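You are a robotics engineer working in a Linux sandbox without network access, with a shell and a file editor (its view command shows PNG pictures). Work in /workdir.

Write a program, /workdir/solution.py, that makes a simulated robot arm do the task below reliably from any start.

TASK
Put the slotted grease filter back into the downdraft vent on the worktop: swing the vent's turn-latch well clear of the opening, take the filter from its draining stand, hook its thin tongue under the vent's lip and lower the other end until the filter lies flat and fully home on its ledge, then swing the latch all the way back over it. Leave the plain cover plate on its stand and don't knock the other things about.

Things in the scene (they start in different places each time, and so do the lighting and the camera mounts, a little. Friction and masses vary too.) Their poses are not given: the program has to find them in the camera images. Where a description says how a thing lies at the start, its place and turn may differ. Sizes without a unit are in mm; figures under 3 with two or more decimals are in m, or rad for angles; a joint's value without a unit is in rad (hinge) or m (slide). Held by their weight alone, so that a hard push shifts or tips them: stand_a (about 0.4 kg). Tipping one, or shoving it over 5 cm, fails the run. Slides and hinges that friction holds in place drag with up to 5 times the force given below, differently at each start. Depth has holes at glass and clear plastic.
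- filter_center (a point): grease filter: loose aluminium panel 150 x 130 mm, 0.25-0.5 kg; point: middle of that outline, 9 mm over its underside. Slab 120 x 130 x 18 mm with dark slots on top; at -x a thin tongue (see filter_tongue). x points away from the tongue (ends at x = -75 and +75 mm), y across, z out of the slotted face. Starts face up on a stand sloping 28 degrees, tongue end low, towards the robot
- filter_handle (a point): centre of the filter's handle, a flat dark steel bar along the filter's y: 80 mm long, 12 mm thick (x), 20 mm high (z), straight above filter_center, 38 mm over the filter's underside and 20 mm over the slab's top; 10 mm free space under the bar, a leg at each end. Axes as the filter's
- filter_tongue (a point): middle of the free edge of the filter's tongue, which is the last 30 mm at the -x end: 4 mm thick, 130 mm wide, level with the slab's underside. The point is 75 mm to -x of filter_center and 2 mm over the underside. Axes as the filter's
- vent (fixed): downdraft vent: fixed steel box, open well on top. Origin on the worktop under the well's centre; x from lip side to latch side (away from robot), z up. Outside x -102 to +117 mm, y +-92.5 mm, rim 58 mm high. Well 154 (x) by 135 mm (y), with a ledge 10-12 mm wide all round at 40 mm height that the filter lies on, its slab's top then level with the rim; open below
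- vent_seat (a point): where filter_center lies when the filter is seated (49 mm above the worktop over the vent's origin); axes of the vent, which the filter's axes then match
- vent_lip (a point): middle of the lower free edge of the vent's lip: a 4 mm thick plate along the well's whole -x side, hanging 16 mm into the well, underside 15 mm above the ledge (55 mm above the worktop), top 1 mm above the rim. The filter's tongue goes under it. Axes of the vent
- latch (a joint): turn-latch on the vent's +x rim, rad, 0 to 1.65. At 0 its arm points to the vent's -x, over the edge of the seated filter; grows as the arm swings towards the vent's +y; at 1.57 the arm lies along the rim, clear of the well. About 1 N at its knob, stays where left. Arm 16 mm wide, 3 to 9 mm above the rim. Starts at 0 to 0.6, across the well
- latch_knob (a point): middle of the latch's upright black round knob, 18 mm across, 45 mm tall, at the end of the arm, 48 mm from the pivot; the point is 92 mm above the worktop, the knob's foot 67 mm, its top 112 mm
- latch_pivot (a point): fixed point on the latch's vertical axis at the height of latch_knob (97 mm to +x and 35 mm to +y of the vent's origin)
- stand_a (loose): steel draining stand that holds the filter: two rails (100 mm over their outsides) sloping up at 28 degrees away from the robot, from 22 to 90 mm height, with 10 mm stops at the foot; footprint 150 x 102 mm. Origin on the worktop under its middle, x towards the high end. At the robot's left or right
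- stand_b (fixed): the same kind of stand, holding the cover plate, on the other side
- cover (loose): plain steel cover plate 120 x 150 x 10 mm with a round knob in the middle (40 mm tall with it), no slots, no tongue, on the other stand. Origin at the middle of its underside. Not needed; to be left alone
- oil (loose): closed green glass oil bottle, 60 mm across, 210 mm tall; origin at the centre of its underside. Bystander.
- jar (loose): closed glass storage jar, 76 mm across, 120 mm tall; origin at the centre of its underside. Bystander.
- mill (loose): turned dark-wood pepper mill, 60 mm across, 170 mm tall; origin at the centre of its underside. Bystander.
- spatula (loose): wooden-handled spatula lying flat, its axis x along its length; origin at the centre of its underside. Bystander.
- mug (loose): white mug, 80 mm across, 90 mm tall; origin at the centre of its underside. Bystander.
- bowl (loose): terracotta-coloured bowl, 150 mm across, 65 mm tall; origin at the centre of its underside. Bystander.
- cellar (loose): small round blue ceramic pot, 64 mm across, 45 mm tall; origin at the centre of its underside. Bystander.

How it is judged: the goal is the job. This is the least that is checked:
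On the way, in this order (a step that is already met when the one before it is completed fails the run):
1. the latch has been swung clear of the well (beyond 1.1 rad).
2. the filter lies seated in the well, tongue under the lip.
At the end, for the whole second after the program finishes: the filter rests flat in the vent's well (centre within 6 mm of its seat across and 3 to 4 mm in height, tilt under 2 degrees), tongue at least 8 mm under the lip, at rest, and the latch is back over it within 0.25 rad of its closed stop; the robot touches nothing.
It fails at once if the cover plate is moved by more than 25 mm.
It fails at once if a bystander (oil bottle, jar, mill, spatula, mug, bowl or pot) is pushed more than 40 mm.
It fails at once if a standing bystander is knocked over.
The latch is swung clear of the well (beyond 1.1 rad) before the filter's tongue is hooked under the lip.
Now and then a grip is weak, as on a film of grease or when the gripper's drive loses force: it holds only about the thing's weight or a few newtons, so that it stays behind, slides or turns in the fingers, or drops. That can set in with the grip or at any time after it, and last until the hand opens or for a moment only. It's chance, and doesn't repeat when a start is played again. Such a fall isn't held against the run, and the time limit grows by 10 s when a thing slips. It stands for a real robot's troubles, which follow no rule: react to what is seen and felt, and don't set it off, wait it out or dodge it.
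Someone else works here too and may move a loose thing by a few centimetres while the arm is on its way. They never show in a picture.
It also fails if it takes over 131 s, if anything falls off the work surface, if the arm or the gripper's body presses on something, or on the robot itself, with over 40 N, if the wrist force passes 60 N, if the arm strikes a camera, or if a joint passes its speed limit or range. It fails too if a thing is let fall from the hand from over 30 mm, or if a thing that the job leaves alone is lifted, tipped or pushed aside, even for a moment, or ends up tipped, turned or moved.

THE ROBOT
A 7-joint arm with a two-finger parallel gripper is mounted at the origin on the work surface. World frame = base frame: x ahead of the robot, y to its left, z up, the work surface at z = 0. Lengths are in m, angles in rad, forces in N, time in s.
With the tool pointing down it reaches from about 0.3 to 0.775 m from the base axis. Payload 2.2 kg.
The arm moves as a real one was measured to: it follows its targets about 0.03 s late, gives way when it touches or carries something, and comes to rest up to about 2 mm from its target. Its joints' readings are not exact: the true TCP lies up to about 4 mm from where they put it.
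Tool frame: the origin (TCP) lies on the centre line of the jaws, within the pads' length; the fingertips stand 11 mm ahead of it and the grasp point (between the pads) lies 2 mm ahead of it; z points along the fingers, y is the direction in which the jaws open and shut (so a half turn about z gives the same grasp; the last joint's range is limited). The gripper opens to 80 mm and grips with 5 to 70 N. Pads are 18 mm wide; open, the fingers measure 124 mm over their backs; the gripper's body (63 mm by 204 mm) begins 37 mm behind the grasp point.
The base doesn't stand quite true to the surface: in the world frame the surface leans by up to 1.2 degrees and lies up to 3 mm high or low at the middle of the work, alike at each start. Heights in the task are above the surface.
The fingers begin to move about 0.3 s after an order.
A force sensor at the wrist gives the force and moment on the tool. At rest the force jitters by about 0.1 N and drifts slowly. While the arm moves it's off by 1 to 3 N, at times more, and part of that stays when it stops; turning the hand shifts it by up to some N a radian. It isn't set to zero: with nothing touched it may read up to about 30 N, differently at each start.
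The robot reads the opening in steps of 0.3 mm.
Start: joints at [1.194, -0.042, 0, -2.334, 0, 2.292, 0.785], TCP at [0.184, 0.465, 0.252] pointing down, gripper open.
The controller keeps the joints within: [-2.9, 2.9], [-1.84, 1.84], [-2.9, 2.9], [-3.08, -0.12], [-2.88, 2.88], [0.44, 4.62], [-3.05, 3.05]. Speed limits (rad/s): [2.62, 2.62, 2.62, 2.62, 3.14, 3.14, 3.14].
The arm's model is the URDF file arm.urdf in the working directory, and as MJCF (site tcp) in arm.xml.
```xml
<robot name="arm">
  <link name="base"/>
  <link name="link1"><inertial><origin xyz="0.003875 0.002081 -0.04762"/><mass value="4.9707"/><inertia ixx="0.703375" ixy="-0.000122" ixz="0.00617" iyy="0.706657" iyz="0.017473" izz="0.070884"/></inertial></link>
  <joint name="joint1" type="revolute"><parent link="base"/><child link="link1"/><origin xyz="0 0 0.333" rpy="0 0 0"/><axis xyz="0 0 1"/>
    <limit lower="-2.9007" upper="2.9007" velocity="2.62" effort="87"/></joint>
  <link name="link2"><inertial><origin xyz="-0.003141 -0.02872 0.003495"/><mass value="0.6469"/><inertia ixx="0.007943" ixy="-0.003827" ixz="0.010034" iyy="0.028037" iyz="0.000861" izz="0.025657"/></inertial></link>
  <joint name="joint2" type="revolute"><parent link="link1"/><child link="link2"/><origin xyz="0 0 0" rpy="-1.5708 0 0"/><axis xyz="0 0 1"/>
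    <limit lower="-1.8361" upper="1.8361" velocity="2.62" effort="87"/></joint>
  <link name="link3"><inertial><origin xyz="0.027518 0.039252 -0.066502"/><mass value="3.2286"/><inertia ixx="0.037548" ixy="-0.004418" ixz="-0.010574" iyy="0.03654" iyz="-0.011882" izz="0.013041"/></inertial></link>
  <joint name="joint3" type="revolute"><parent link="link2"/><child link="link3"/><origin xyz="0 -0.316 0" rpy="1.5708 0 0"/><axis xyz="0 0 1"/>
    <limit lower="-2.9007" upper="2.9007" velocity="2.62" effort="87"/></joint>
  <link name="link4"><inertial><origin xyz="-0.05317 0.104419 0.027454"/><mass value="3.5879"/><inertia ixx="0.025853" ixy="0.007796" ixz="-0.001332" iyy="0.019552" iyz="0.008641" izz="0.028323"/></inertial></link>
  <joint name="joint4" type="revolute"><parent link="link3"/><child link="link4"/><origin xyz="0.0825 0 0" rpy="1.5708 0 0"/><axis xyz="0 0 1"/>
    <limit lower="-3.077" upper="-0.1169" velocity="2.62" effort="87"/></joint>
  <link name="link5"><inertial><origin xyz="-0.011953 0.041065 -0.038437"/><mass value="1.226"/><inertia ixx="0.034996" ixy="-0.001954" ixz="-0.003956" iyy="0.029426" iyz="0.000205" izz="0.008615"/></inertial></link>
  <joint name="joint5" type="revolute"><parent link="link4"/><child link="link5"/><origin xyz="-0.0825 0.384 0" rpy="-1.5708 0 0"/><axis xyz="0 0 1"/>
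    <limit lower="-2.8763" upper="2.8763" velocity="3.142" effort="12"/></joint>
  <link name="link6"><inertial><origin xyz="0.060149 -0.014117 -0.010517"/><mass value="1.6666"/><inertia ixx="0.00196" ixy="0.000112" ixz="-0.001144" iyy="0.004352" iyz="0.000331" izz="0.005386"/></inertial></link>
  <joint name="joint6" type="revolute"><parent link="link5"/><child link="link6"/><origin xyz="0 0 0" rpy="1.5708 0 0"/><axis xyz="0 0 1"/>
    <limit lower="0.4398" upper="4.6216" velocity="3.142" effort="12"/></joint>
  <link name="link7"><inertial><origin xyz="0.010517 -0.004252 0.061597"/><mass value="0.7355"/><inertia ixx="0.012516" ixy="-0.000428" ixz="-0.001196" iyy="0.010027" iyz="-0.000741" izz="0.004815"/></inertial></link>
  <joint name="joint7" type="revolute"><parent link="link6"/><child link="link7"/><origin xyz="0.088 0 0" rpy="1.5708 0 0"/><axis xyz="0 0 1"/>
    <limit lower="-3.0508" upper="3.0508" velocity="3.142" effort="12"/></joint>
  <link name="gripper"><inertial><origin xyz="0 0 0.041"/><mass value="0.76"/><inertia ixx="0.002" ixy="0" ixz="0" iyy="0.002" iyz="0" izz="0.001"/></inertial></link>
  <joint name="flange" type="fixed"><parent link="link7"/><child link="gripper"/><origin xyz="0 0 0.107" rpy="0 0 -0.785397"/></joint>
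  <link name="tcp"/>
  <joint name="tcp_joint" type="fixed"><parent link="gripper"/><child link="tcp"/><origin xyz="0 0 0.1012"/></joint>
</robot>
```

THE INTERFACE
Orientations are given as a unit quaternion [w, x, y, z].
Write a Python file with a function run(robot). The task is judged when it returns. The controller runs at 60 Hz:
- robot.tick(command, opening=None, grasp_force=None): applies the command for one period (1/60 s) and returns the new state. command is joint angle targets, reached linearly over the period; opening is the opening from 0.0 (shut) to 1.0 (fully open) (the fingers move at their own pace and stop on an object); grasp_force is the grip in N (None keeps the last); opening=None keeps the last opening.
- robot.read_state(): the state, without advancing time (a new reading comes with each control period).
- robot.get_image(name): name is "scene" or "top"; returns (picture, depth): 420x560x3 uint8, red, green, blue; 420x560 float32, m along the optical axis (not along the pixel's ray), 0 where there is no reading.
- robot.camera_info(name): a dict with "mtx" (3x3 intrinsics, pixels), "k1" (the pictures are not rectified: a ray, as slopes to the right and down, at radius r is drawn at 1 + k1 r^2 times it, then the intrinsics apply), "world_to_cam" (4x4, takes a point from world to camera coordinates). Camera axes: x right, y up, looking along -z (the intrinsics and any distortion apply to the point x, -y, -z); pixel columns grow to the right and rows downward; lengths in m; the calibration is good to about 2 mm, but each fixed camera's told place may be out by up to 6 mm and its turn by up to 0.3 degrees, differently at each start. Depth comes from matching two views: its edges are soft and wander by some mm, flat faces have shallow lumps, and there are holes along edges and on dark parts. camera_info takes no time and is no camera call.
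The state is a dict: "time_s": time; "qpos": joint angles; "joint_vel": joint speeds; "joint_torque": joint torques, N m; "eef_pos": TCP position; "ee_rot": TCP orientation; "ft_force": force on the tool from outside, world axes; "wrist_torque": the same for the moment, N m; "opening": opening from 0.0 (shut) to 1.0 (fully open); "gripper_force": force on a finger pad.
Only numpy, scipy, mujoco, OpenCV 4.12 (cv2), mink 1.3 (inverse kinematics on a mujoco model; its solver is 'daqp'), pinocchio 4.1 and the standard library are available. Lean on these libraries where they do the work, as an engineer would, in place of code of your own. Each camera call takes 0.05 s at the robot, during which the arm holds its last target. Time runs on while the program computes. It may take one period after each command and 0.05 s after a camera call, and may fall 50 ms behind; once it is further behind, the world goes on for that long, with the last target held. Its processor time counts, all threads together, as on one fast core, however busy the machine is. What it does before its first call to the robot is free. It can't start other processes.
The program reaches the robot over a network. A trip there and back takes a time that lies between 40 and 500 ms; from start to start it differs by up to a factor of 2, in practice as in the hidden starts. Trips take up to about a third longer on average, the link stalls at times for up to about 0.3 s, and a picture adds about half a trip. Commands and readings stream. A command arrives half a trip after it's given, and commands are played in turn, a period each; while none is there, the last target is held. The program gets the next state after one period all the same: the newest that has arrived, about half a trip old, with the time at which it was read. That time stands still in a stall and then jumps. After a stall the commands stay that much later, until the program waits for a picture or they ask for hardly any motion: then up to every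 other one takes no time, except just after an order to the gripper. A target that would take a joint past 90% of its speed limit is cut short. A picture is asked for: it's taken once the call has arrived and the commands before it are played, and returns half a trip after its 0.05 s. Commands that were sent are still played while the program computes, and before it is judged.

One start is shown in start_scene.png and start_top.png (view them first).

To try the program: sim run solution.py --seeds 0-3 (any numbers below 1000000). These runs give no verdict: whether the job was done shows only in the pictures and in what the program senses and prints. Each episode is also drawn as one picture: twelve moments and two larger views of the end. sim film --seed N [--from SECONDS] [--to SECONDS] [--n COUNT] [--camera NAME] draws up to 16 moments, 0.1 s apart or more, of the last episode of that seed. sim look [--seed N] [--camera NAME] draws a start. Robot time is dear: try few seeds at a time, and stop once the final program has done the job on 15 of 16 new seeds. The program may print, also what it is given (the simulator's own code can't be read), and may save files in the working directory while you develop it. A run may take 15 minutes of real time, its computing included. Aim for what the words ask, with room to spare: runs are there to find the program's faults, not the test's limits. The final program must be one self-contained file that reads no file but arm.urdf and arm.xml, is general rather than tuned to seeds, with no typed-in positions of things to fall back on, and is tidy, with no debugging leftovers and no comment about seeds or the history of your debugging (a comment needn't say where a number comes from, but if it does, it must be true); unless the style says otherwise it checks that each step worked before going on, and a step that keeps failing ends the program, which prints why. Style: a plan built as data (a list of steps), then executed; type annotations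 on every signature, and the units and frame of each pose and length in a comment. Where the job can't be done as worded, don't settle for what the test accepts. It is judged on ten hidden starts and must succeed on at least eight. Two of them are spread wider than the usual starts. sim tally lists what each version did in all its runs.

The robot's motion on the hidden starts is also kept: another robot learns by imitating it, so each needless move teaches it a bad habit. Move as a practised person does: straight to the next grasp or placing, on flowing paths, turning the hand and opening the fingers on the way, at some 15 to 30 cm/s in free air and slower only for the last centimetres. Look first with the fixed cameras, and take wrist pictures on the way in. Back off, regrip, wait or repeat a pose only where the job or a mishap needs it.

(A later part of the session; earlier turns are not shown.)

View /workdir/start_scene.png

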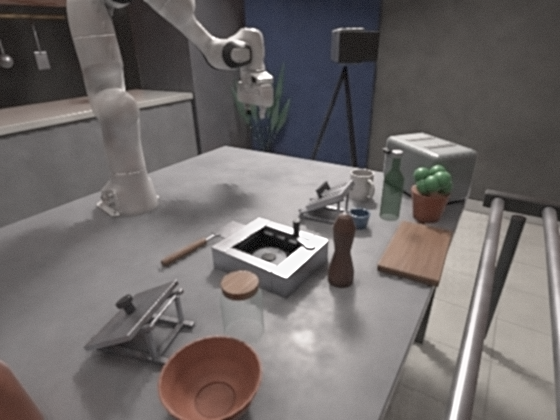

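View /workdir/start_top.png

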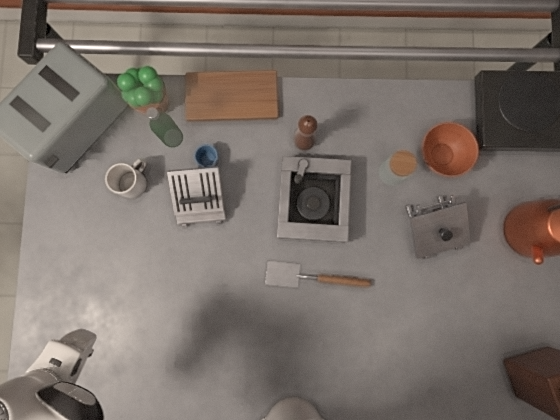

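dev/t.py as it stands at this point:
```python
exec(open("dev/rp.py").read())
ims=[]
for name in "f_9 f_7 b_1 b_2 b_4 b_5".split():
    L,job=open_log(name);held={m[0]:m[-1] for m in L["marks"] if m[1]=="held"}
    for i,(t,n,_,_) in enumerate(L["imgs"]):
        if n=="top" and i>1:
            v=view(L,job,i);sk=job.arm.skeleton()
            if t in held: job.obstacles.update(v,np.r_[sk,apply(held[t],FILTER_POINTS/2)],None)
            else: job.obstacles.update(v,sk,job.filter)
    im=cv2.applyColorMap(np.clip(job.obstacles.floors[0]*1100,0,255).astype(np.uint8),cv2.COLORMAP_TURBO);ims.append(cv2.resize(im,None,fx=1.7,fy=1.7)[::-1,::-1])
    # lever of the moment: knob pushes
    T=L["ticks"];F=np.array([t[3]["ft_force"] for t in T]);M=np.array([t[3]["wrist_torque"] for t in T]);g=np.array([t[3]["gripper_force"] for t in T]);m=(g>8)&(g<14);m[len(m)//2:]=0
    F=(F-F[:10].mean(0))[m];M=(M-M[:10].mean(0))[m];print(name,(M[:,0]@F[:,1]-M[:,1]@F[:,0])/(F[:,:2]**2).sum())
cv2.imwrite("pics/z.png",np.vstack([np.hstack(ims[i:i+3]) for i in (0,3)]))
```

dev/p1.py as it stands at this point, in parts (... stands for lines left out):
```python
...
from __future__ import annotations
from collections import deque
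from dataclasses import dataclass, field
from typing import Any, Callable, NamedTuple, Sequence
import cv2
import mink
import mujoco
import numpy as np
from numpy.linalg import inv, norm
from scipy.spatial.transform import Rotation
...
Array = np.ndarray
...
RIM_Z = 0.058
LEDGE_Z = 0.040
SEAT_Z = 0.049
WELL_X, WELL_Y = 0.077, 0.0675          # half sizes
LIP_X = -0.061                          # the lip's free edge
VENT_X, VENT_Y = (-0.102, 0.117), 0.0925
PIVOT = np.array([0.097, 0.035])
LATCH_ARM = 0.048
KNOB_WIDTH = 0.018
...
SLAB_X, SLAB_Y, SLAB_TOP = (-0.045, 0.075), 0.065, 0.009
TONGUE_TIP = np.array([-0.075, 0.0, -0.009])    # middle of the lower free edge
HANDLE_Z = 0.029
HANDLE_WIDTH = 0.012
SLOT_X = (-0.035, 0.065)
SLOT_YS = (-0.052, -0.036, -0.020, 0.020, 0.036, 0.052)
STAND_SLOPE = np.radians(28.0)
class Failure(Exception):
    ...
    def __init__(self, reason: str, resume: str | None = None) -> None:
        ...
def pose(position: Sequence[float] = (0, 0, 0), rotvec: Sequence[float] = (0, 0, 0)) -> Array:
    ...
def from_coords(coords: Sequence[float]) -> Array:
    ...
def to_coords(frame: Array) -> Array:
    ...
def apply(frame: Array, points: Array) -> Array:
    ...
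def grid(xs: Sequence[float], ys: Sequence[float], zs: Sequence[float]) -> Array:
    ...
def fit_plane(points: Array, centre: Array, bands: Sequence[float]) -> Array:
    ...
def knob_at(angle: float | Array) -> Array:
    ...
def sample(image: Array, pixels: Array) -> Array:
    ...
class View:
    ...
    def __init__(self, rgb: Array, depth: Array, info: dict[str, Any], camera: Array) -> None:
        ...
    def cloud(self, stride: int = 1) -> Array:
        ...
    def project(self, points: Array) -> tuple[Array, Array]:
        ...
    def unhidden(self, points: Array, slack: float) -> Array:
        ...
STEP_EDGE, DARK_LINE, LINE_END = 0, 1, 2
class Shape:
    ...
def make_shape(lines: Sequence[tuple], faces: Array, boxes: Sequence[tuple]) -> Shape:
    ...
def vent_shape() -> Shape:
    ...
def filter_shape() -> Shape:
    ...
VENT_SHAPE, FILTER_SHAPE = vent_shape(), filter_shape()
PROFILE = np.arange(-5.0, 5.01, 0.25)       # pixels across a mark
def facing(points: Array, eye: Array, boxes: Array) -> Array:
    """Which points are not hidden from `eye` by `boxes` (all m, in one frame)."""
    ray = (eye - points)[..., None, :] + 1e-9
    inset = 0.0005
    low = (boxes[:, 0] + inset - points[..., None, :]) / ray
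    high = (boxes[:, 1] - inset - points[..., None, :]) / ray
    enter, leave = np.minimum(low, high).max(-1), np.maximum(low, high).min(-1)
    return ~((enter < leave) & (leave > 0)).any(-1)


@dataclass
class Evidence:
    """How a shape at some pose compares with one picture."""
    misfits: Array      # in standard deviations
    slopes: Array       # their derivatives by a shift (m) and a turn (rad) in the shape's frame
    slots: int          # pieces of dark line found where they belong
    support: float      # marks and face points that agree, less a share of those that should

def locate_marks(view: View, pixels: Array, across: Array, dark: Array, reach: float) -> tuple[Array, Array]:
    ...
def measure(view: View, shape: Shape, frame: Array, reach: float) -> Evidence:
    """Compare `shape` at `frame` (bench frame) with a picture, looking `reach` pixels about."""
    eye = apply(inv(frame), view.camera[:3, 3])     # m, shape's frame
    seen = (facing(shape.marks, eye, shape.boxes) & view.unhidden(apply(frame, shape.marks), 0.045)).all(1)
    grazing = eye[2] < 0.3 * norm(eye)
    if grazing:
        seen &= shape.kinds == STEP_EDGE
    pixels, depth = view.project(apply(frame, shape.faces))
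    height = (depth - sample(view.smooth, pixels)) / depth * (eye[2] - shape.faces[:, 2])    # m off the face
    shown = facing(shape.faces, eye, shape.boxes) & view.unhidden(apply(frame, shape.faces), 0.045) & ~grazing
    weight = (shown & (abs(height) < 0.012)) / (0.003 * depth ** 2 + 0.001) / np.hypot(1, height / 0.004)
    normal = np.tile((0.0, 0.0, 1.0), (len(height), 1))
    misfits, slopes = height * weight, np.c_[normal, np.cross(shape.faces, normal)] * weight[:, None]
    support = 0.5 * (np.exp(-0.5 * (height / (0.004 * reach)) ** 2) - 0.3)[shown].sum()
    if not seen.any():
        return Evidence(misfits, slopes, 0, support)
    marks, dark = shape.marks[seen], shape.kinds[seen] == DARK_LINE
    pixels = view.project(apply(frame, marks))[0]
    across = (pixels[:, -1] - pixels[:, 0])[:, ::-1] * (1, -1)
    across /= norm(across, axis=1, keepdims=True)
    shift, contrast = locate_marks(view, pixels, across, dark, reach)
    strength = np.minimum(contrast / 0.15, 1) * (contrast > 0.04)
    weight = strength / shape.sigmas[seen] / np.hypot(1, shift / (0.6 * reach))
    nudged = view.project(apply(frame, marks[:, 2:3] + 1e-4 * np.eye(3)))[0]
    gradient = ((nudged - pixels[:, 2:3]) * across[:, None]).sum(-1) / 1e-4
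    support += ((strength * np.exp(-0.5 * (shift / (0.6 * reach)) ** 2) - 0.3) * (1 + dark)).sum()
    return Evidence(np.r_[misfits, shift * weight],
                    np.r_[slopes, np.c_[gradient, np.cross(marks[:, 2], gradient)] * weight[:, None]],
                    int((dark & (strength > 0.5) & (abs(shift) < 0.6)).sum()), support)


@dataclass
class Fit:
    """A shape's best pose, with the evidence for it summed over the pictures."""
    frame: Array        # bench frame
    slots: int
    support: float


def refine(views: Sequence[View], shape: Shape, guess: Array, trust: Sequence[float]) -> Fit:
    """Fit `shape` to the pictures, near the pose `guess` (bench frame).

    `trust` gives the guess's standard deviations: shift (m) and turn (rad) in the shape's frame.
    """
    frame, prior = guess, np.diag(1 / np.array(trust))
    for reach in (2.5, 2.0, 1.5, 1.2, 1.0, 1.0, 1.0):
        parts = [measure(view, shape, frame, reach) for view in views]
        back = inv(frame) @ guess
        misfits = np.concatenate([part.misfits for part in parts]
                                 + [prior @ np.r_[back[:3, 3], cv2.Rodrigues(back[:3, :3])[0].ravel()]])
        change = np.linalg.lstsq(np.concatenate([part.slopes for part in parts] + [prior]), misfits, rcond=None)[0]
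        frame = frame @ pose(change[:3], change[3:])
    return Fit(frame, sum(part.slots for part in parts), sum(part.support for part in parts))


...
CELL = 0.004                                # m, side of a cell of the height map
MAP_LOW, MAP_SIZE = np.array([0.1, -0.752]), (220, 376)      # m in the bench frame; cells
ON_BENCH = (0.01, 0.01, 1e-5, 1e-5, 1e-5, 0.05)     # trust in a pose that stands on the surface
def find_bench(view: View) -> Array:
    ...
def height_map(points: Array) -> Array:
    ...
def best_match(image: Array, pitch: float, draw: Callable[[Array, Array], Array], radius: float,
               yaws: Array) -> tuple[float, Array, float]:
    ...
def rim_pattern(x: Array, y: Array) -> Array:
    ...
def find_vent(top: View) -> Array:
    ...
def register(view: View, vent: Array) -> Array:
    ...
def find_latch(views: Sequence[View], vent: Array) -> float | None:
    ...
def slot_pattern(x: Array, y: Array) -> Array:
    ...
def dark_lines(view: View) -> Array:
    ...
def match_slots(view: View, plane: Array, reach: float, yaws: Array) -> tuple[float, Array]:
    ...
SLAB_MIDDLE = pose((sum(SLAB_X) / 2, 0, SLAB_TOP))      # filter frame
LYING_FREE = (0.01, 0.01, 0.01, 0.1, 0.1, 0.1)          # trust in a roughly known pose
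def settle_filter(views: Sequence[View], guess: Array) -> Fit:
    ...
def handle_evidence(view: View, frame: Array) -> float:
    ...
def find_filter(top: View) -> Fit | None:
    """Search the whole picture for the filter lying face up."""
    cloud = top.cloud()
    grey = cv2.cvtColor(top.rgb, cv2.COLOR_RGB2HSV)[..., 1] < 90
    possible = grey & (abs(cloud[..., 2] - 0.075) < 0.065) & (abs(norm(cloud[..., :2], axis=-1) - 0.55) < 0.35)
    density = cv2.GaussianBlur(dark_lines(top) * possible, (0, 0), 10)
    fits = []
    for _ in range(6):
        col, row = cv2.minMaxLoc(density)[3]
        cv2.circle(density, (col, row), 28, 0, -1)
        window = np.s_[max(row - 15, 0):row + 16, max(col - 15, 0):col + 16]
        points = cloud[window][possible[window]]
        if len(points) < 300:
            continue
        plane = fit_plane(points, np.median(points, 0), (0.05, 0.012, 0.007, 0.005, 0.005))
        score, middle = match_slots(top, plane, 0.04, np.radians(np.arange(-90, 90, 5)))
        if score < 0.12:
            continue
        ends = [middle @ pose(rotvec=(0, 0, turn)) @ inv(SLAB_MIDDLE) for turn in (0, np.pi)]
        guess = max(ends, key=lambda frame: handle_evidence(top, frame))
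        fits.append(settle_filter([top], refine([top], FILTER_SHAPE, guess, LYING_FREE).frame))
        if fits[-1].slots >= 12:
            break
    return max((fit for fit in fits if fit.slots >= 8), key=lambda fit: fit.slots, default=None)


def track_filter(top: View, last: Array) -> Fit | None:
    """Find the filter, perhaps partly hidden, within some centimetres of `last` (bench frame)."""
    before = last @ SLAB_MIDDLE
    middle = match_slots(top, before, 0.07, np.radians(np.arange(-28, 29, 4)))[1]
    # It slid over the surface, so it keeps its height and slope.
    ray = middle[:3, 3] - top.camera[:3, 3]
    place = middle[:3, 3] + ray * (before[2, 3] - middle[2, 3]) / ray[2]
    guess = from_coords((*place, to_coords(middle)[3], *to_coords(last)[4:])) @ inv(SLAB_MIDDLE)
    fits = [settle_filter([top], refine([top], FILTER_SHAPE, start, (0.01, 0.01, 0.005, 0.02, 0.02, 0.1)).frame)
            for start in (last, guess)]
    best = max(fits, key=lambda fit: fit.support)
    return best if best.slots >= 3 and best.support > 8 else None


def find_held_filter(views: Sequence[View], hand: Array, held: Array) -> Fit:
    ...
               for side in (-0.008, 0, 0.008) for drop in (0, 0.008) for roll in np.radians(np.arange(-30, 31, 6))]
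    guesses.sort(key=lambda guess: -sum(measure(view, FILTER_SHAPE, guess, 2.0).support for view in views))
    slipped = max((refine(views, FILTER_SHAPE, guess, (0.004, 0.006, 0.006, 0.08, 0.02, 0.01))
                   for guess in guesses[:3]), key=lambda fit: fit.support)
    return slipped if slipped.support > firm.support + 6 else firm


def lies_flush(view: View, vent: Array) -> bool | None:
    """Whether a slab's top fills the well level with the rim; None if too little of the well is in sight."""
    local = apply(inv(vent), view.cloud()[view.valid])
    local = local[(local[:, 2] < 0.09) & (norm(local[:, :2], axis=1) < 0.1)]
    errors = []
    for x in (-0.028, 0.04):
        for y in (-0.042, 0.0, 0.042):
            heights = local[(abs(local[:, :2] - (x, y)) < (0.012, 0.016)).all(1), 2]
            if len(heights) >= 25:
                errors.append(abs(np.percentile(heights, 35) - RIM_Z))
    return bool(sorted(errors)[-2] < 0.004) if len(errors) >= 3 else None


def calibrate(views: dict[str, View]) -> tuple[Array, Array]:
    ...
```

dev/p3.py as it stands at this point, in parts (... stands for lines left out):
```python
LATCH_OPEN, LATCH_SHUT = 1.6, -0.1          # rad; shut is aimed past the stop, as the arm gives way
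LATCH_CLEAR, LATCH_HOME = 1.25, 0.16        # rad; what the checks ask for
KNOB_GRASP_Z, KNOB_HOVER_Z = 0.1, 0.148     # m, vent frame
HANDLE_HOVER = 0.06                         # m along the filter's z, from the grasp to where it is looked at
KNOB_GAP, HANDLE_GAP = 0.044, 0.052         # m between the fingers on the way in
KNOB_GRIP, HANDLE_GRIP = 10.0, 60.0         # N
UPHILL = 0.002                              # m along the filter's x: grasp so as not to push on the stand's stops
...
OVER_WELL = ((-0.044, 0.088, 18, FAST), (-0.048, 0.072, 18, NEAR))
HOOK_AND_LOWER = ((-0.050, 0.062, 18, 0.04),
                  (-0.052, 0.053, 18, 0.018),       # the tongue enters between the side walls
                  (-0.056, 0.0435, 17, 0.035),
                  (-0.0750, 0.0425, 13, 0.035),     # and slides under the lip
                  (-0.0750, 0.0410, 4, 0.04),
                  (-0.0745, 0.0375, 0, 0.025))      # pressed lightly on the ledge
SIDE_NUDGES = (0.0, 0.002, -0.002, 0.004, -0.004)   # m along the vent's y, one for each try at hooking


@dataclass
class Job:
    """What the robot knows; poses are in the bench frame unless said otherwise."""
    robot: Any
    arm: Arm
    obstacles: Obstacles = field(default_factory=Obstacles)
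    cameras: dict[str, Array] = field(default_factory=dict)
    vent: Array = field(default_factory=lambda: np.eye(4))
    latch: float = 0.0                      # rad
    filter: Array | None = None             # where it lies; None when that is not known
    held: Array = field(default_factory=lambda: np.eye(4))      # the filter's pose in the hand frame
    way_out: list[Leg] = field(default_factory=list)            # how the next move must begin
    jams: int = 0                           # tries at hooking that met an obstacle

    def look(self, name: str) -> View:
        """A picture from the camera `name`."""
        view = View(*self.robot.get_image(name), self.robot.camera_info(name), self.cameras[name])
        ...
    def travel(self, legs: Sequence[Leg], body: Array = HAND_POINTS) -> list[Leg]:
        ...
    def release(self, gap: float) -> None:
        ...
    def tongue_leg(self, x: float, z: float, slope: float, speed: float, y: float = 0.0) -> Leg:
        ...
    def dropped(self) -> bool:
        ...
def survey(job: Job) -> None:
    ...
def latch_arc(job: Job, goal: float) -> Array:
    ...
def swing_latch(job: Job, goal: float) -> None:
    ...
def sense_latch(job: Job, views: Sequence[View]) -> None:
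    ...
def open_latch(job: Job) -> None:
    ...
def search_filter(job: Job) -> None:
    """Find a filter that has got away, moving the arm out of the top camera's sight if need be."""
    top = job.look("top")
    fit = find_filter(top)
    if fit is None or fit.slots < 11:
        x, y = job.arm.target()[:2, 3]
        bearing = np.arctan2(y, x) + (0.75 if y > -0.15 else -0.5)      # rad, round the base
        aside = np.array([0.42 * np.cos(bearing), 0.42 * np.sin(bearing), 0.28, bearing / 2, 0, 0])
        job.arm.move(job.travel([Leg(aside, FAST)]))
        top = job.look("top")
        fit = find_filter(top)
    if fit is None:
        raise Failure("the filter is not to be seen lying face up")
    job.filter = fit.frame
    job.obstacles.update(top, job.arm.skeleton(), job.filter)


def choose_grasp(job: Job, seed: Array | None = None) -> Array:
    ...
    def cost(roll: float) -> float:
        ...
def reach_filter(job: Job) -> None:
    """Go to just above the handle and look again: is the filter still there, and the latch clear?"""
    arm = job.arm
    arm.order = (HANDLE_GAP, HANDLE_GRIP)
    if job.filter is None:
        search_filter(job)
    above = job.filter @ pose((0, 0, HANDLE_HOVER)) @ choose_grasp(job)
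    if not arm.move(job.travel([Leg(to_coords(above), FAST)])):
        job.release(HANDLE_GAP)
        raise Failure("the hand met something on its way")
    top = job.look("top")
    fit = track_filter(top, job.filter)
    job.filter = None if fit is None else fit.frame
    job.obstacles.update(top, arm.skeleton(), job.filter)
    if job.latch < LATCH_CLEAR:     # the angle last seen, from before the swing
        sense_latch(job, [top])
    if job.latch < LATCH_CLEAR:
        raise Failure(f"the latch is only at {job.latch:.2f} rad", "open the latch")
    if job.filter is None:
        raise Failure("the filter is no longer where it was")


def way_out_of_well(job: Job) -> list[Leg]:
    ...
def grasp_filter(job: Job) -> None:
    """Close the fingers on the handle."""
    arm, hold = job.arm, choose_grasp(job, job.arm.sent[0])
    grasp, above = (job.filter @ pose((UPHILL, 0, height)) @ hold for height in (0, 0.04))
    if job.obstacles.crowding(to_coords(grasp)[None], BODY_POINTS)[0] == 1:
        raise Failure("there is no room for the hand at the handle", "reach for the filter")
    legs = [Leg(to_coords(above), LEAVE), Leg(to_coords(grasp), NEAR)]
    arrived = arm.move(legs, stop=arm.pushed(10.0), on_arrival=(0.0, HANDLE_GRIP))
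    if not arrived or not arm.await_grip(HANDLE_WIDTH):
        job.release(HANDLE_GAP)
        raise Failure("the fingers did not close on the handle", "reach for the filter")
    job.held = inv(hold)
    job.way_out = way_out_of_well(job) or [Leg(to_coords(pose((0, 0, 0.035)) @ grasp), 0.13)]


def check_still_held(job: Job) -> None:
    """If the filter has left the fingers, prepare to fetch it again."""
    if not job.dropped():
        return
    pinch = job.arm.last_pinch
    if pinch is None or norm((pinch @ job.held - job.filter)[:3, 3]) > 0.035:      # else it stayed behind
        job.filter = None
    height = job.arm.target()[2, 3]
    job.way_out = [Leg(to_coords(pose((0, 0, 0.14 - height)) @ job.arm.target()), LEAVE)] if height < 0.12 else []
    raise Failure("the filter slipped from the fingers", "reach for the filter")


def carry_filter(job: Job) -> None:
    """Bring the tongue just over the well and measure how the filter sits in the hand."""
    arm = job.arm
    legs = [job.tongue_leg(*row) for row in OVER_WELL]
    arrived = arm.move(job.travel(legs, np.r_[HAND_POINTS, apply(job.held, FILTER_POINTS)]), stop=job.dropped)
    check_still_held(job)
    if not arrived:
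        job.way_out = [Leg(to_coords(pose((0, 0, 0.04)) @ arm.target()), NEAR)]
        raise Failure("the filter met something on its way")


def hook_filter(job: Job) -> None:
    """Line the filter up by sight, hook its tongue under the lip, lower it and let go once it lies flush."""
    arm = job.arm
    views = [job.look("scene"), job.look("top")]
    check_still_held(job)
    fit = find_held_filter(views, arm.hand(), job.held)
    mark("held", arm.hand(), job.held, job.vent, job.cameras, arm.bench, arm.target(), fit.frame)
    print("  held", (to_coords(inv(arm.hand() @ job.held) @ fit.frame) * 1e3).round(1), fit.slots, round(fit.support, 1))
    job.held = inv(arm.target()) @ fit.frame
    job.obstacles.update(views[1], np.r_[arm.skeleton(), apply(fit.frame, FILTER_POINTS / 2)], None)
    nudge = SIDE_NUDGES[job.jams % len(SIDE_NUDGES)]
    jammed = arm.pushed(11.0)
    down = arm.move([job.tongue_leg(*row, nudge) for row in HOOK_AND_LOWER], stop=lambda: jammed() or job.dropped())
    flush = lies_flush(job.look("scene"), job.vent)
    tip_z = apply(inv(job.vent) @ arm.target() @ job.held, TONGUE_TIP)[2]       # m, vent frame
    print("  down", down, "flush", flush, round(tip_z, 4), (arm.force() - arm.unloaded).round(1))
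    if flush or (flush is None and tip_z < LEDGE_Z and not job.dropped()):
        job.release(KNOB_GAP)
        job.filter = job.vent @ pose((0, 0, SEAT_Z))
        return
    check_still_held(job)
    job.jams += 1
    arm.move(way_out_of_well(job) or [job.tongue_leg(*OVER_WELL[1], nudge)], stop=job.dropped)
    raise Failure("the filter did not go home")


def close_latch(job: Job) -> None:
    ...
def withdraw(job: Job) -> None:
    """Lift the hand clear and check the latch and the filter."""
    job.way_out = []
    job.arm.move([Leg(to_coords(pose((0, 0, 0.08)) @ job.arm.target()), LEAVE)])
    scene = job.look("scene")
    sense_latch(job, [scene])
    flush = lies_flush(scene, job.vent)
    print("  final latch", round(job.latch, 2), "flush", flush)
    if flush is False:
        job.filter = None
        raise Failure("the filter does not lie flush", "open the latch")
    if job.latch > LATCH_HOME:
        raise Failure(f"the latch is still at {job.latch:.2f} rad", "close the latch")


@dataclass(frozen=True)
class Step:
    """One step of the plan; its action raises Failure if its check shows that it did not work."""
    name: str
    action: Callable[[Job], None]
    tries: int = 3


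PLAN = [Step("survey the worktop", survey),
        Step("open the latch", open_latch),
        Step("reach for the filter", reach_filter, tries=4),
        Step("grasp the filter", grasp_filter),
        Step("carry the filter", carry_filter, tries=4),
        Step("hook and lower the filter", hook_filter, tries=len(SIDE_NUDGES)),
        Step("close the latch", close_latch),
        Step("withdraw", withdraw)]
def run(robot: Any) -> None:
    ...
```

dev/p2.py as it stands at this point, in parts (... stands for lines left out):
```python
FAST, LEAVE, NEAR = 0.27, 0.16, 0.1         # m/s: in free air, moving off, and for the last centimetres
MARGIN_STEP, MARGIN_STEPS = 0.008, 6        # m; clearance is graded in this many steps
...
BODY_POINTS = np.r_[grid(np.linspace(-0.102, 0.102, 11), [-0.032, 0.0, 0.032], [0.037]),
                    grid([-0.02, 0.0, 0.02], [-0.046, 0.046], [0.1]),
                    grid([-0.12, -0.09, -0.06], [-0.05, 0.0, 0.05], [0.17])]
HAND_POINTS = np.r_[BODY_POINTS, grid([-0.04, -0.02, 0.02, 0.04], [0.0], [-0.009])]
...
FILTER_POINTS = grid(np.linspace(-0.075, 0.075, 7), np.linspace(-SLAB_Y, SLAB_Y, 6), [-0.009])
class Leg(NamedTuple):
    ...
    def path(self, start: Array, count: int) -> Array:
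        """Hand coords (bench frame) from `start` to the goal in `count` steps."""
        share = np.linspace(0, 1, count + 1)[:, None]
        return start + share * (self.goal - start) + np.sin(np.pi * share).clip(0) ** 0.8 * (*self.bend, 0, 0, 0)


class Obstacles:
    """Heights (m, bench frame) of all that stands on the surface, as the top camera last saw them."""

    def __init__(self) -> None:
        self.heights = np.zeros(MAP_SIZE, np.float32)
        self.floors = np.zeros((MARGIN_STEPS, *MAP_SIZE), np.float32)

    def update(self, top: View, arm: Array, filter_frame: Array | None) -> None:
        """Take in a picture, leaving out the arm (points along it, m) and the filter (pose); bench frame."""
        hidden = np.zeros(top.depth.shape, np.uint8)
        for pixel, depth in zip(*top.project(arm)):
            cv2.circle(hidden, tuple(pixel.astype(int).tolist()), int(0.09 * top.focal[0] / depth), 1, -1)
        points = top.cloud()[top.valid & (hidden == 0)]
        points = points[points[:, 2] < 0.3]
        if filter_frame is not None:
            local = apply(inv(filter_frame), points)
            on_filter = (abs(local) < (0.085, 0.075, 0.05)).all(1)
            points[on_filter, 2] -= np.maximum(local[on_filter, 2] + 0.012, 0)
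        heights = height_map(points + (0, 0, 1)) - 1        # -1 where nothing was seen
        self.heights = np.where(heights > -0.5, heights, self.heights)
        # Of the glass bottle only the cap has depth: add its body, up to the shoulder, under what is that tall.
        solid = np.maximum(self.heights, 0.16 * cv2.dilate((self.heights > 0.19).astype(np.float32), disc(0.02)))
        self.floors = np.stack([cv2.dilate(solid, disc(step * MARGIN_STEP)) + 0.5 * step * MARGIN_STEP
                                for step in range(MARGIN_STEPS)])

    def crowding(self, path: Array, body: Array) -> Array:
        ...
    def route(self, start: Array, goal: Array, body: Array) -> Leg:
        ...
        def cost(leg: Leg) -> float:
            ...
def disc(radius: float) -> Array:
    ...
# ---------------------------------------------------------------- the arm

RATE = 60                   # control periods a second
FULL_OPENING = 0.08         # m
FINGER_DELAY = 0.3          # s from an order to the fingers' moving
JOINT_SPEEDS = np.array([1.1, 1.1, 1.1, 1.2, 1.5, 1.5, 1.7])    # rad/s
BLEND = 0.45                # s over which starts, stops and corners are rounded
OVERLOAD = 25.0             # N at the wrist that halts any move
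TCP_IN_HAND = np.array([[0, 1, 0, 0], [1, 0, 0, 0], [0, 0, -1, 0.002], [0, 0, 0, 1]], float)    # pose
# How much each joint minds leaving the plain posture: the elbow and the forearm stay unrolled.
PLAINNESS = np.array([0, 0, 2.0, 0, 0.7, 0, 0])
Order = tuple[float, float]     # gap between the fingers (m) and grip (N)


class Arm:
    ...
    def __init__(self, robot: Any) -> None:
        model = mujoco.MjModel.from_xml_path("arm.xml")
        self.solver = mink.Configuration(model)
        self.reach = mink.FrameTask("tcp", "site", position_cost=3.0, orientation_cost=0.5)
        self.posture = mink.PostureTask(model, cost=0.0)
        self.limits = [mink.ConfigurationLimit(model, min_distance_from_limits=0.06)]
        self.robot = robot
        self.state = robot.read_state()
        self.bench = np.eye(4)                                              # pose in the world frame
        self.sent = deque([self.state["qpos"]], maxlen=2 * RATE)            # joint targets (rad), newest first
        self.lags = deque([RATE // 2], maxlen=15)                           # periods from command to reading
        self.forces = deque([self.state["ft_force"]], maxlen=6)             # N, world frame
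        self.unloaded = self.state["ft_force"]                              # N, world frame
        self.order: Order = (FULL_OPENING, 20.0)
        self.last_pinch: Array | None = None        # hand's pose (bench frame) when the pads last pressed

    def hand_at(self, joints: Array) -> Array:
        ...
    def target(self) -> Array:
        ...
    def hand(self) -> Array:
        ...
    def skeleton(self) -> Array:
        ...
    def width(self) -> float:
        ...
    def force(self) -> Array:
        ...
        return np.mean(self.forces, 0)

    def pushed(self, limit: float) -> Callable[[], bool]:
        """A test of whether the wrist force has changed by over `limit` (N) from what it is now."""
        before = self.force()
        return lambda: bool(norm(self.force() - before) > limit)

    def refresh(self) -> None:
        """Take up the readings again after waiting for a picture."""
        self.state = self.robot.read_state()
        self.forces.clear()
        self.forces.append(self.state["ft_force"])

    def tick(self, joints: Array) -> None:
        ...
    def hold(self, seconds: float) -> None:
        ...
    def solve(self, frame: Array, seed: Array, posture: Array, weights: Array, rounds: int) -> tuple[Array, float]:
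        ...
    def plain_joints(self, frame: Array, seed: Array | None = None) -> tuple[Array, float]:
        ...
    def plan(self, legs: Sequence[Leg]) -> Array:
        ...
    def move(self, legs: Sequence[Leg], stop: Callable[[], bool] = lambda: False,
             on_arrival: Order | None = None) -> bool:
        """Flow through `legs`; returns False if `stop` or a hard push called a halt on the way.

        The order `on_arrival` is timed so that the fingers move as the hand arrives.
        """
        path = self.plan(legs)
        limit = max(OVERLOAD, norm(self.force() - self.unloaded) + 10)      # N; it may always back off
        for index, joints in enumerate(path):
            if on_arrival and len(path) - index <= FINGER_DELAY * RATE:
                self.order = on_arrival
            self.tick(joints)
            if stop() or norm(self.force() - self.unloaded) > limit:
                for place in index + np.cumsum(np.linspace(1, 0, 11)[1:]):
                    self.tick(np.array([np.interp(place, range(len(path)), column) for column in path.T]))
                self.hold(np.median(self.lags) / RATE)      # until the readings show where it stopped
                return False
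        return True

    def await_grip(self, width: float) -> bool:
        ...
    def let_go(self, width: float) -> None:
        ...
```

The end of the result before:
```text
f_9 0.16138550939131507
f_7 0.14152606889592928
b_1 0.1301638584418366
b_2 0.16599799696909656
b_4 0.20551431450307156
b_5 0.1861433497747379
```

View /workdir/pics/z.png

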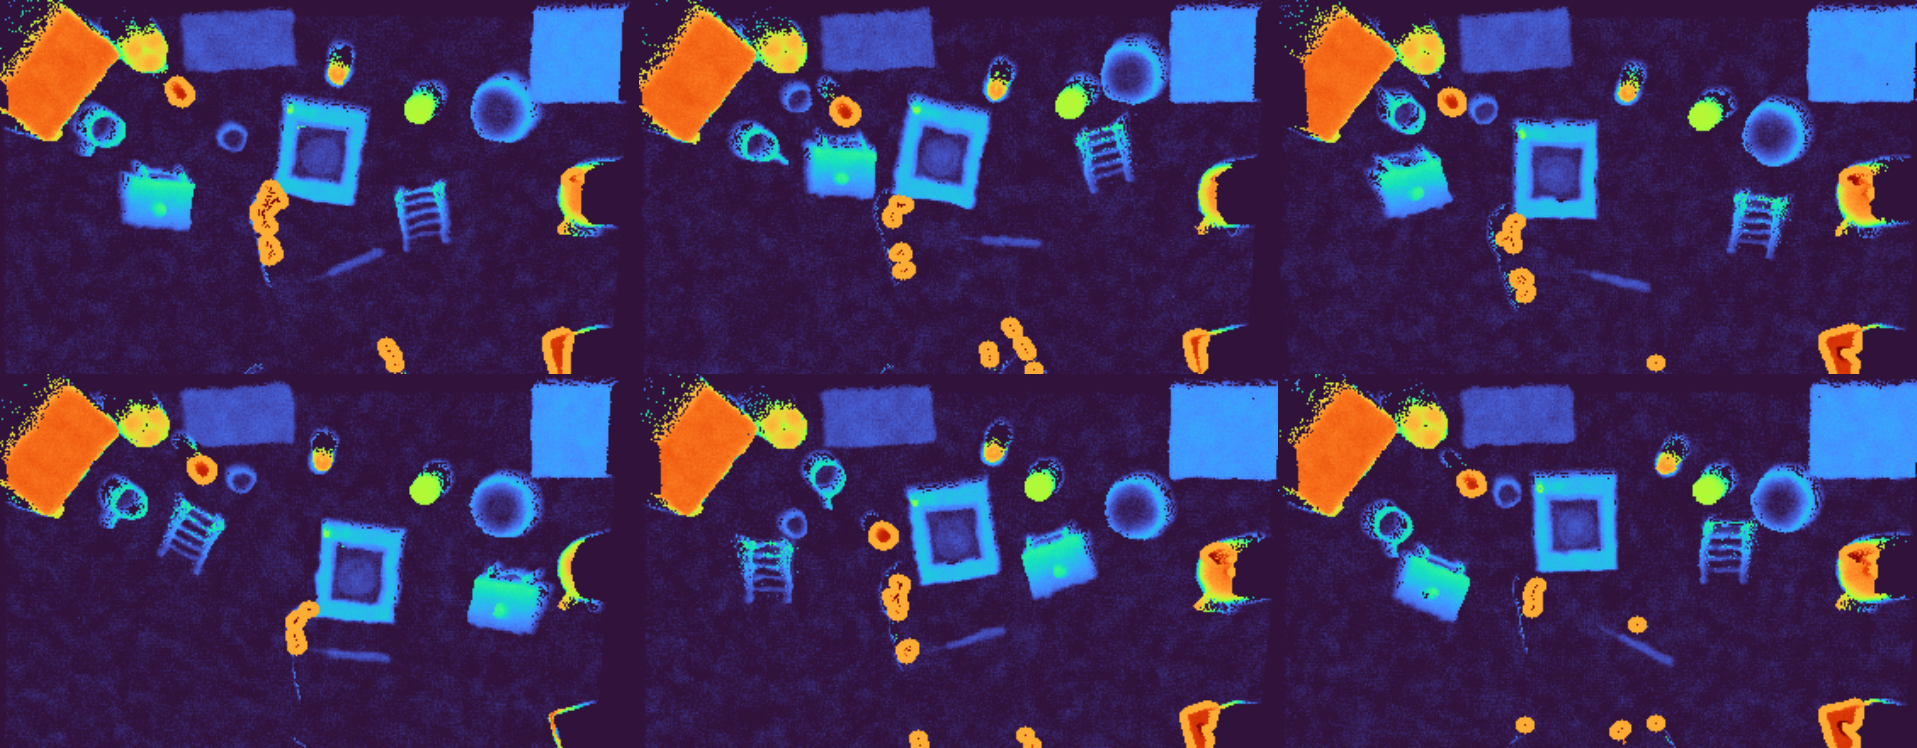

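```bash
cd /workdir; python - <<'E'
def rep(a,b):
    global s
    assert s.count(a)==1,a
    s=s.replace(a,b)
s=open("dev/p1.py").read()
rep("    support: float      # marks and face points that agree, less a share of those that should\n","    agreeing: float     # weight of the marks and face points that agree with the picture\n    expected: float     # weight of those that should be in sight\n")
rep("    support = 0.5 * (np.exp(-0.5 * (height / (0.004 * reach)) ** 2) - 0.3)[shown].sum()\n","    agreeing, expected = 0.5 * np.exp(-0.5 * (height[shown] / (0.004 * reach)) ** 2).sum(), 0.5 * shown.sum()\n")
rep("Evidence(misfits, slopes, 0, support)","Evidence(misfits, slopes, 0, agreeing, expected)")
rep("    support += ((strength * np.exp(-0.5 * (shift / (0.6 * reach)) ** 2) - 0.3) * (1 + dark)).sum()\n","    agreeing += (strength * np.exp(-0.5 * (shift / (0.6 * reach)) ** 2) * (1 + dark)).sum()\n")
rep("< 0.6)).sum()), support)","< 0.6)).sum()), agreeing, expected + (1 + dark).sum())")
a=s.index("@dataclass\nclass Fit");b=s.index("def refine(")
s=s[:a]+'''class Fit:
    """A shape's pose (bench frame), with the evidence for it summed over the pictures."""

    def __init__(self, frame: Array, parts: Sequence[Evidence]) -> None:
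        self.frame = frame
        self.slots = sum(part.slots for part in parts)
        self.expected = sum(part.expected for part in parts)
        self.support = sum(part.agreeing for part in parts) - 0.3 * self.expected       # beyond chance

    def convincing(self) -> bool:
        """Whether enough of the filter is in sight, and most of that agrees."""
        return self.slots >= 4 and self.support > 0.28 * self.expected


'''+s[b:]
rep("    return Fit(frame, sum(part.slots for part in parts), sum(part.support for part in parts))","    return Fit(frame, parts)")
rep("        if fits[-1].slots >= 12:","        if fits[-1].support > 35:")
rep("    return max((fit for fit in fits if fit.slots >= 8), key=lambda fit: fit.slots, default=None)","    return max((fit for fit in fits if fit.slots >= 8 and fit.support > 20), key=lambda fit: fit.support, default=None)")
rep('''def track_filter(top: View, last: Array) -> Fit | None:
    """Find the filter, perhaps partly hidden, within some centimetres of `last` (bench frame)."""''','''def track_filter(top: View, last: Array) -> Array | None:
    """Pose of the filter, perhaps partly hidden, within some centimetres of `last` (bench frame); None if gone."""''')
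a=s.index("    fits = [settle_filter([top], refine([top], FILTER_SHAPE, start");b=s.index("def lies_flush")
s=s[:a]+'''    stayed, moved = (settle_filter([top], refine([top], FILTER_SHAPE, start, (0.01, 0.01, 0.005, 0.02, 0.02, 0.1)).frame)
                     for start in (last, guess))
    best = moved if moved.support > stayed.support + 5 else stayed
    if best.convincing():
        return best.frame
    unchanged = Fit(last, [measure(top, FILTER_SHAPE, last, 1.0)])
    return last if unchanged.expected < 12 or unchanged.support > 0.15 * unchanged.expected else None


def find_held_filter(views: Sequence[View], hand: Array, grip: Array, jolted: bool) -> Fit:
    """Fit the filter in the hand (bench frame), where it was gripped at `grip` (hand frame) but may have slipped."""
    firm = refine(views, FILTER_SHAPE, hand @ grip, (0.004, 0.004, 0.003, 0.006, 0.006, 0.008))
    if firm.convincing() and not jolted:
        return firm
    guesses = [hand @ pose((0, side, -drop), (roll, 0, 0)) @ grip for side in np.arange(-0.02, 0.021, 0.005)
               for drop in (-0.005, 0.002, 0.009) for roll in np.radians(np.arange(-30, 31, 6))]
    guesses.sort(key=lambda guess: -Fit(guess, [measure(view, FILTER_SHAPE, guess, 2.0) for view in views]).support)
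    slipped = max((refine(views, FILTER_SHAPE, guess, (0.004, 0.006, 0.006, 0.08, 0.008, 0.008))
                   for guess in [hand @ grip, *guesses[:10]]), key=lambda fit: fit.support)
    return slipped if slipped.support > firm.support + (1 if jolted else 5) else firm


'''+s[b:]
open("dev/p1.py","w").write(s)

s=open("dev/p2.py").read()
rep("as the top camera last saw them","wherever the top camera has seen it")
a=s.index("        hidden = np.zeros(");b=s.index("        if filter_frame is not None:")
s=s[:a]+'''        close, around = np.zeros((2, *top.depth.shape), np.uint8)
        for pixel, depth in zip(*top.project(arm)):
            for mask, radius in ((close, 0.075), (around, 0.16)):       # m
                cv2.circle(mask, tuple(pixel.astype(int).tolist()), int(radius * top.focal[0] / depth), 1, -1)
        cloud = top.cloud()
        outline = cv2.dilate(around & top.valid & (cloud[..., 2] > 0.25), np.ones((15, 15)))    # depth smears at edges
        points = cloud[top.valid & (close == 0) & (outline == 0)]
'''+s[b:]
rep('''        heights = height_map(points + (0, 0, 1)) - 1        # -1 where nothing was seen
        self.heights = np.where(heights > -0.5, heights, self.heights)
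''','''        self.heights = np.maximum(self.heights, height_map(points))
''')
rep('''    def refresh(self)''','''    def wrench(self, point: Array) -> Array:
        """Force (N) and moment (N m) about `point` (m) in the bench frame, the sensor's offset still in them."""
        force, moment = np.array([self.state["ft_force"], self.state["wrist_torque"]]) @ self.bench[:3, :3]
        return np.r_[force, moment + np.cross(apply(self.hand(), (0, 0, SENSOR_Z)) - point, force)]

    def refresh(self)''') if 0 else None
rep("OVERLOAD = 25.0 ","SENSOR_Z = 0.21             # m, hand frame: the point that the wrist's moment is taken about\nOVERLOAD = 25.0 ")
open("dev/p2.py","w").write(s)

s=open("dev/p3.py").read()
rep("SIDE_NUDGES = (0.0, 0.002, -0.002, 0.004, -0.004)   # m along the vent's y, one for each try at hooking\n","NUDGE = 0.0025                              # m to aim away from a side of the rim that the tongue has met\n")
a=s.index("    held: Array = ");b=s.index("    def look(")
s=s[:a]+'''    grip: Array = field(default_factory=lambda: np.eye(4))      # the filter's pose in the hand frame, as grasped
    held: Array = field(default_factory=lambda: np.eye(4))      # and as last seen, from the hand's target
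    jolted: bool = False                    # whether the held filter has met something since
    nudge: float = 0.0                      # m along the vent's y, added to the aim
    way_out: list[Leg] = field(default_factory=list)            # how the next move must begin

'''+s[b:]
rep("fit is None or fit.slots < 11","fit is None or fit.support < 35")
rep('''    if job.filter is None:
        search_filter(job)
''','''    just_found = job.filter is None
    if just_found:
        search_filter(job)
''')
rep('''    top = job.look("top")
    fit = track_filter(top, job.filter)
    job.filter = None if fit is None else fit.frame
''','''    if just_found and job.latch > LATCH_CLEAR:
        return
    top = job.look("top")
    job.filter = track_filter(top, job.filter)
''')
rep("    job.held = inv(hold)\n","    job.grip = job.held = inv(hold)\n    job.jolted = False\n")
rep("pinch @ job.held - job.filter","pinch @ job.grip - job.filter")
rep('''        raise Failure("the filter met something''','''        job.jolted = True
        raise Failure("the filter met something''')
rep("find_held_filter(views, arm.hand(), job.held)","find_held_filter(views, arm.hand(), job.grip, job.jolted)")
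rep('mark("held", arm.hand(), job.held','mark("held", arm.hand(), job.grip')
rep("inv(arm.hand() @ job.held) @ fit.frame) * 1e3).round(1), fit.slots, round(fit.support, 1))","inv(arm.hand() @ job.grip) @ fit.frame) * 1e3).round(1), fit.slots, round(fit.support, 1), fit.expected)")
a=s.index("    nudge = SIDE_NUDGES");b=s.index("    flush = lies_flush(job.look")
s=s[:a]+'''    free, pushed = arm.state, arm.pushed(11.0)
    down = arm.move([job.tongue_leg(*row, job.nudge) for row in HOOK_AND_LOWER], stop=lambda: pushed() or job.dropped())
'''+s[b:]
rep('''    job.jams += 1
''','''    job.jolted = True
    if not down:
        job.nudge -= NUDGE * side_of_contact(job, free, arm.at_halt)
        print("  nudge", job.nudge)
''')
rep("job.tongue_leg(*OVER_WELL[1], nudge)]","job.tongue_leg(*OVER_WELL[1])]")
rep('''def hook_filter(''','''def side_of_contact(job: Job, free: dict[str, Any], pressed: dict[str, Any]) -> float:
    """Where the filter is held up, from readings before and in contact: -1 at its -y edge to +1 at its +y edge."""
    axes = (job.arm.bench @ job.vent)[:3, :3]
    force, moment = ((pressed[key] - free[key]) @ axes for key in ("ft_force", "wrist_torque"))     # vent frame
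    hand = inv(job.vent) @ job.arm.hand_at(pressed["qpos"])
    lever = apply(hand, (0, 0, SENSOR_Z)) - apply(hand @ job.held, TONGUE_TIP)      # m, vent frame
    roll_moment = (moment + np.cross(lever, force))[0]                              # N m
    return float(np.clip(roll_moment / (SLAB_Y * norm(force)), -1, 1))


def hook_filter(''')
rep("tries=len(SIDE_NUDGES)","tries=6")
open("dev/p3.py","w").write(s)
s=open("dev/p2.py").read()
rep("                for place in index +","                self.at_halt = self.state\n                for place in index +")
rep("        self.last_pinch: Array","        self.at_halt = self.state                   # the reading that last halted a move\n        self.last_pinch: Array")
open("dev/p2.py","w").write(s)
E
cat > dev/t2.py <<'E'
exec(open("dev/rp.py").read())
for name in sys.argv[1:]:
    L,job=open_log(name);held={m[0]:m for m in L["marks"] if m[1]=="held"};print(name)
    v=view(L,job,2);f=settle_filter([v],job.filter);T=track_filter(v,job.filter);print("  track",f.slots,round(f.support),f.expected,"%.2f"%(f.support/f.expected),to_coords(inv(job.filter)@T)*1e3)
    grip=None
    for i,(t,n,_,_) in enumerate(L["imgs"]):
        if t in held and n=="scene":
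            V=[view(L,job,i),view(L,job,i+1)];hand=held[t][2]
            if grip is None or t in [m[0] for m in L["marks"]] and any(m[1]=="grasp the filter" and last<m[0]<t for m in L["marks"]): grip=held[t][3]
            last=t
            firm=refine(V, FILTER_SHAPE, hand @ grip, (0.004, 0.004, 0.003, 0.006, 0.006, 0.008));t0=time.process_time();w=find_held_filter(V,hand,grip,True)
            print("  firm",to_coords(inv(hand@grip)@firm.frame)*1e3,firm.slots,"%.0f %.2f"%(firm.support,firm.support/firm.expected),"wide",to_coords(inv(hand@grip)@w.frame)*1e3,w.slots,"%.0f %.2f t %.2f"%(w.support,w.support/w.expected,time.process_time()-t0))
E
export OMP_NUM_THREADS=1; python dev/t.py >/dev/null; python dev/t2.py b_1 b_2 b_4 b_5 f_6 f_7 f_8 f_9
```

View /workdir/pics/z.png

```text
b_1
  track 9 25 66.5 0.38 [-0.29  0.18  0.15 -3.05  1.43 -0.8 ]
  firm [-4.12 -2.86  2.83  1.21  0.14  0.04] 5 28 0.39 wide [-4.12 -2.86  2.83  1.21  0.14  0.04] 5 28 0.39 t 0.51
b_2
  track 8 34 67.5 0.51 [ 0.18 -0.24  0.48  1.05  1.49 -0.88]
  firm [-2.84  3.73 -1.15 -0.73  2.34  1.69] 5 28 0.40 wide [-2.35  4.06 -0.08 -0.06  3.82 26.01] 15 46 0.39 t 0.50
b_4
  track 9 39 70.0 0.56 [-0.27  0.11 -0.41  1.53 -0.06 -1.72]
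  firm [-4.88  4.11 -0.87 -4.82  3.78  1.21] 6 32 0.27 wide [-4.96  4.29 -0.7  -5.75  6.02  6.66] 7 37 0.30 t 0.51
b_5
  track 7 27 61.5 0.44 [-0.08  0.23  0.64 -2.8   1.61  1.92]
  firm [-2.09 -2.58  0.04 -5.66  8.89 -4.44] 12 40 0.34 wide [ -2.25  -2.69  -0.15  -4.5   10.67 -13.12] 12 41 0.35 t 0.51
f_6
  track 7 26 56.5 0.46 [ 0.25 -0.04  0.45  0.53  1.2   0.48]
f_7
  track 9 27 63.5 0.42 [-0.09  0.34  0.75 -1.49  1.67  0.14]
  firm [-3.33 -2.25 -1.55 -1.61  2.36  1.24] 4 27 0.42 wide [-3.33 -2.25 -1.55 -1.61  2.36  1.24] 4 27 0.42 t 0.49
f_8
  track 7 33 62.5 0.53 [ 0.09 -0.3   0.44  2.45  0.89 -2.49]
  firm [ 0.53  1.52 -0.53 -3.54 -0.08  1.86] 3 22 0.40 wide [  0.22   2.19   3.9   -5.03   3.73 109.87] 7 27 0.25 t 0.49
  firm [-0.01  1.95 -0.33  1.9   1.87 -0.17] 1 2 0.04 wide [ -0.13 -13.68  -1.56  -4.45   7.21 164.71] 17 42 0.36 t 0.50
  firm [ 0.9  -0.35 -1.17  1.77  1.87  2.91] 4 15 0.25 wide [  0.64 -15.9   -3.56   4.43   3.02  40.91] 7 29 0.43 t 0.48
  firm [ 0.4   1.13  2.5  -0.92  1.53 -0.17] 3 13 0.20 wide [ -0.04 -15.33  -1.11  -4.3    4.36  98.18] 16 44 0.39 t 0.49
  firm [ 0.51  1.16  3.1  -1.92  1.79  0.15] 3 10 0.14 wide [  0.16 -15.47  -0.67  -4.68   1.34 103.28] 16 46 0.40 t 0.50
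f_9
  track 7 25 58.0 0.44 [-0.98  0.08 -0.5  -4.83  2.79 -2.75]
  firm [-1.71 -2.22  1.87  2.    5.93 -0.76] 12 38 0.36 wide [-1.71 -2.22  1.87  2.    5.93 -0.76] 12 38 0.36 t 0.50
  firm [-1.51 -1.02  1.78 -3.49  6.83 15.31] 11 30 0.28 wide [-1.07 -0.56  2.81 -2.76 20.43 48.23] 12 41 0.36 t 0.52
  firm [-2.74  0.94 -2.51 -6.65  1.07  1.27] 4 23 0.35 wide [ -0.41   1.66   2.67  -3.52  22.4  132.61] 12 44 0.38 t 0.51
```

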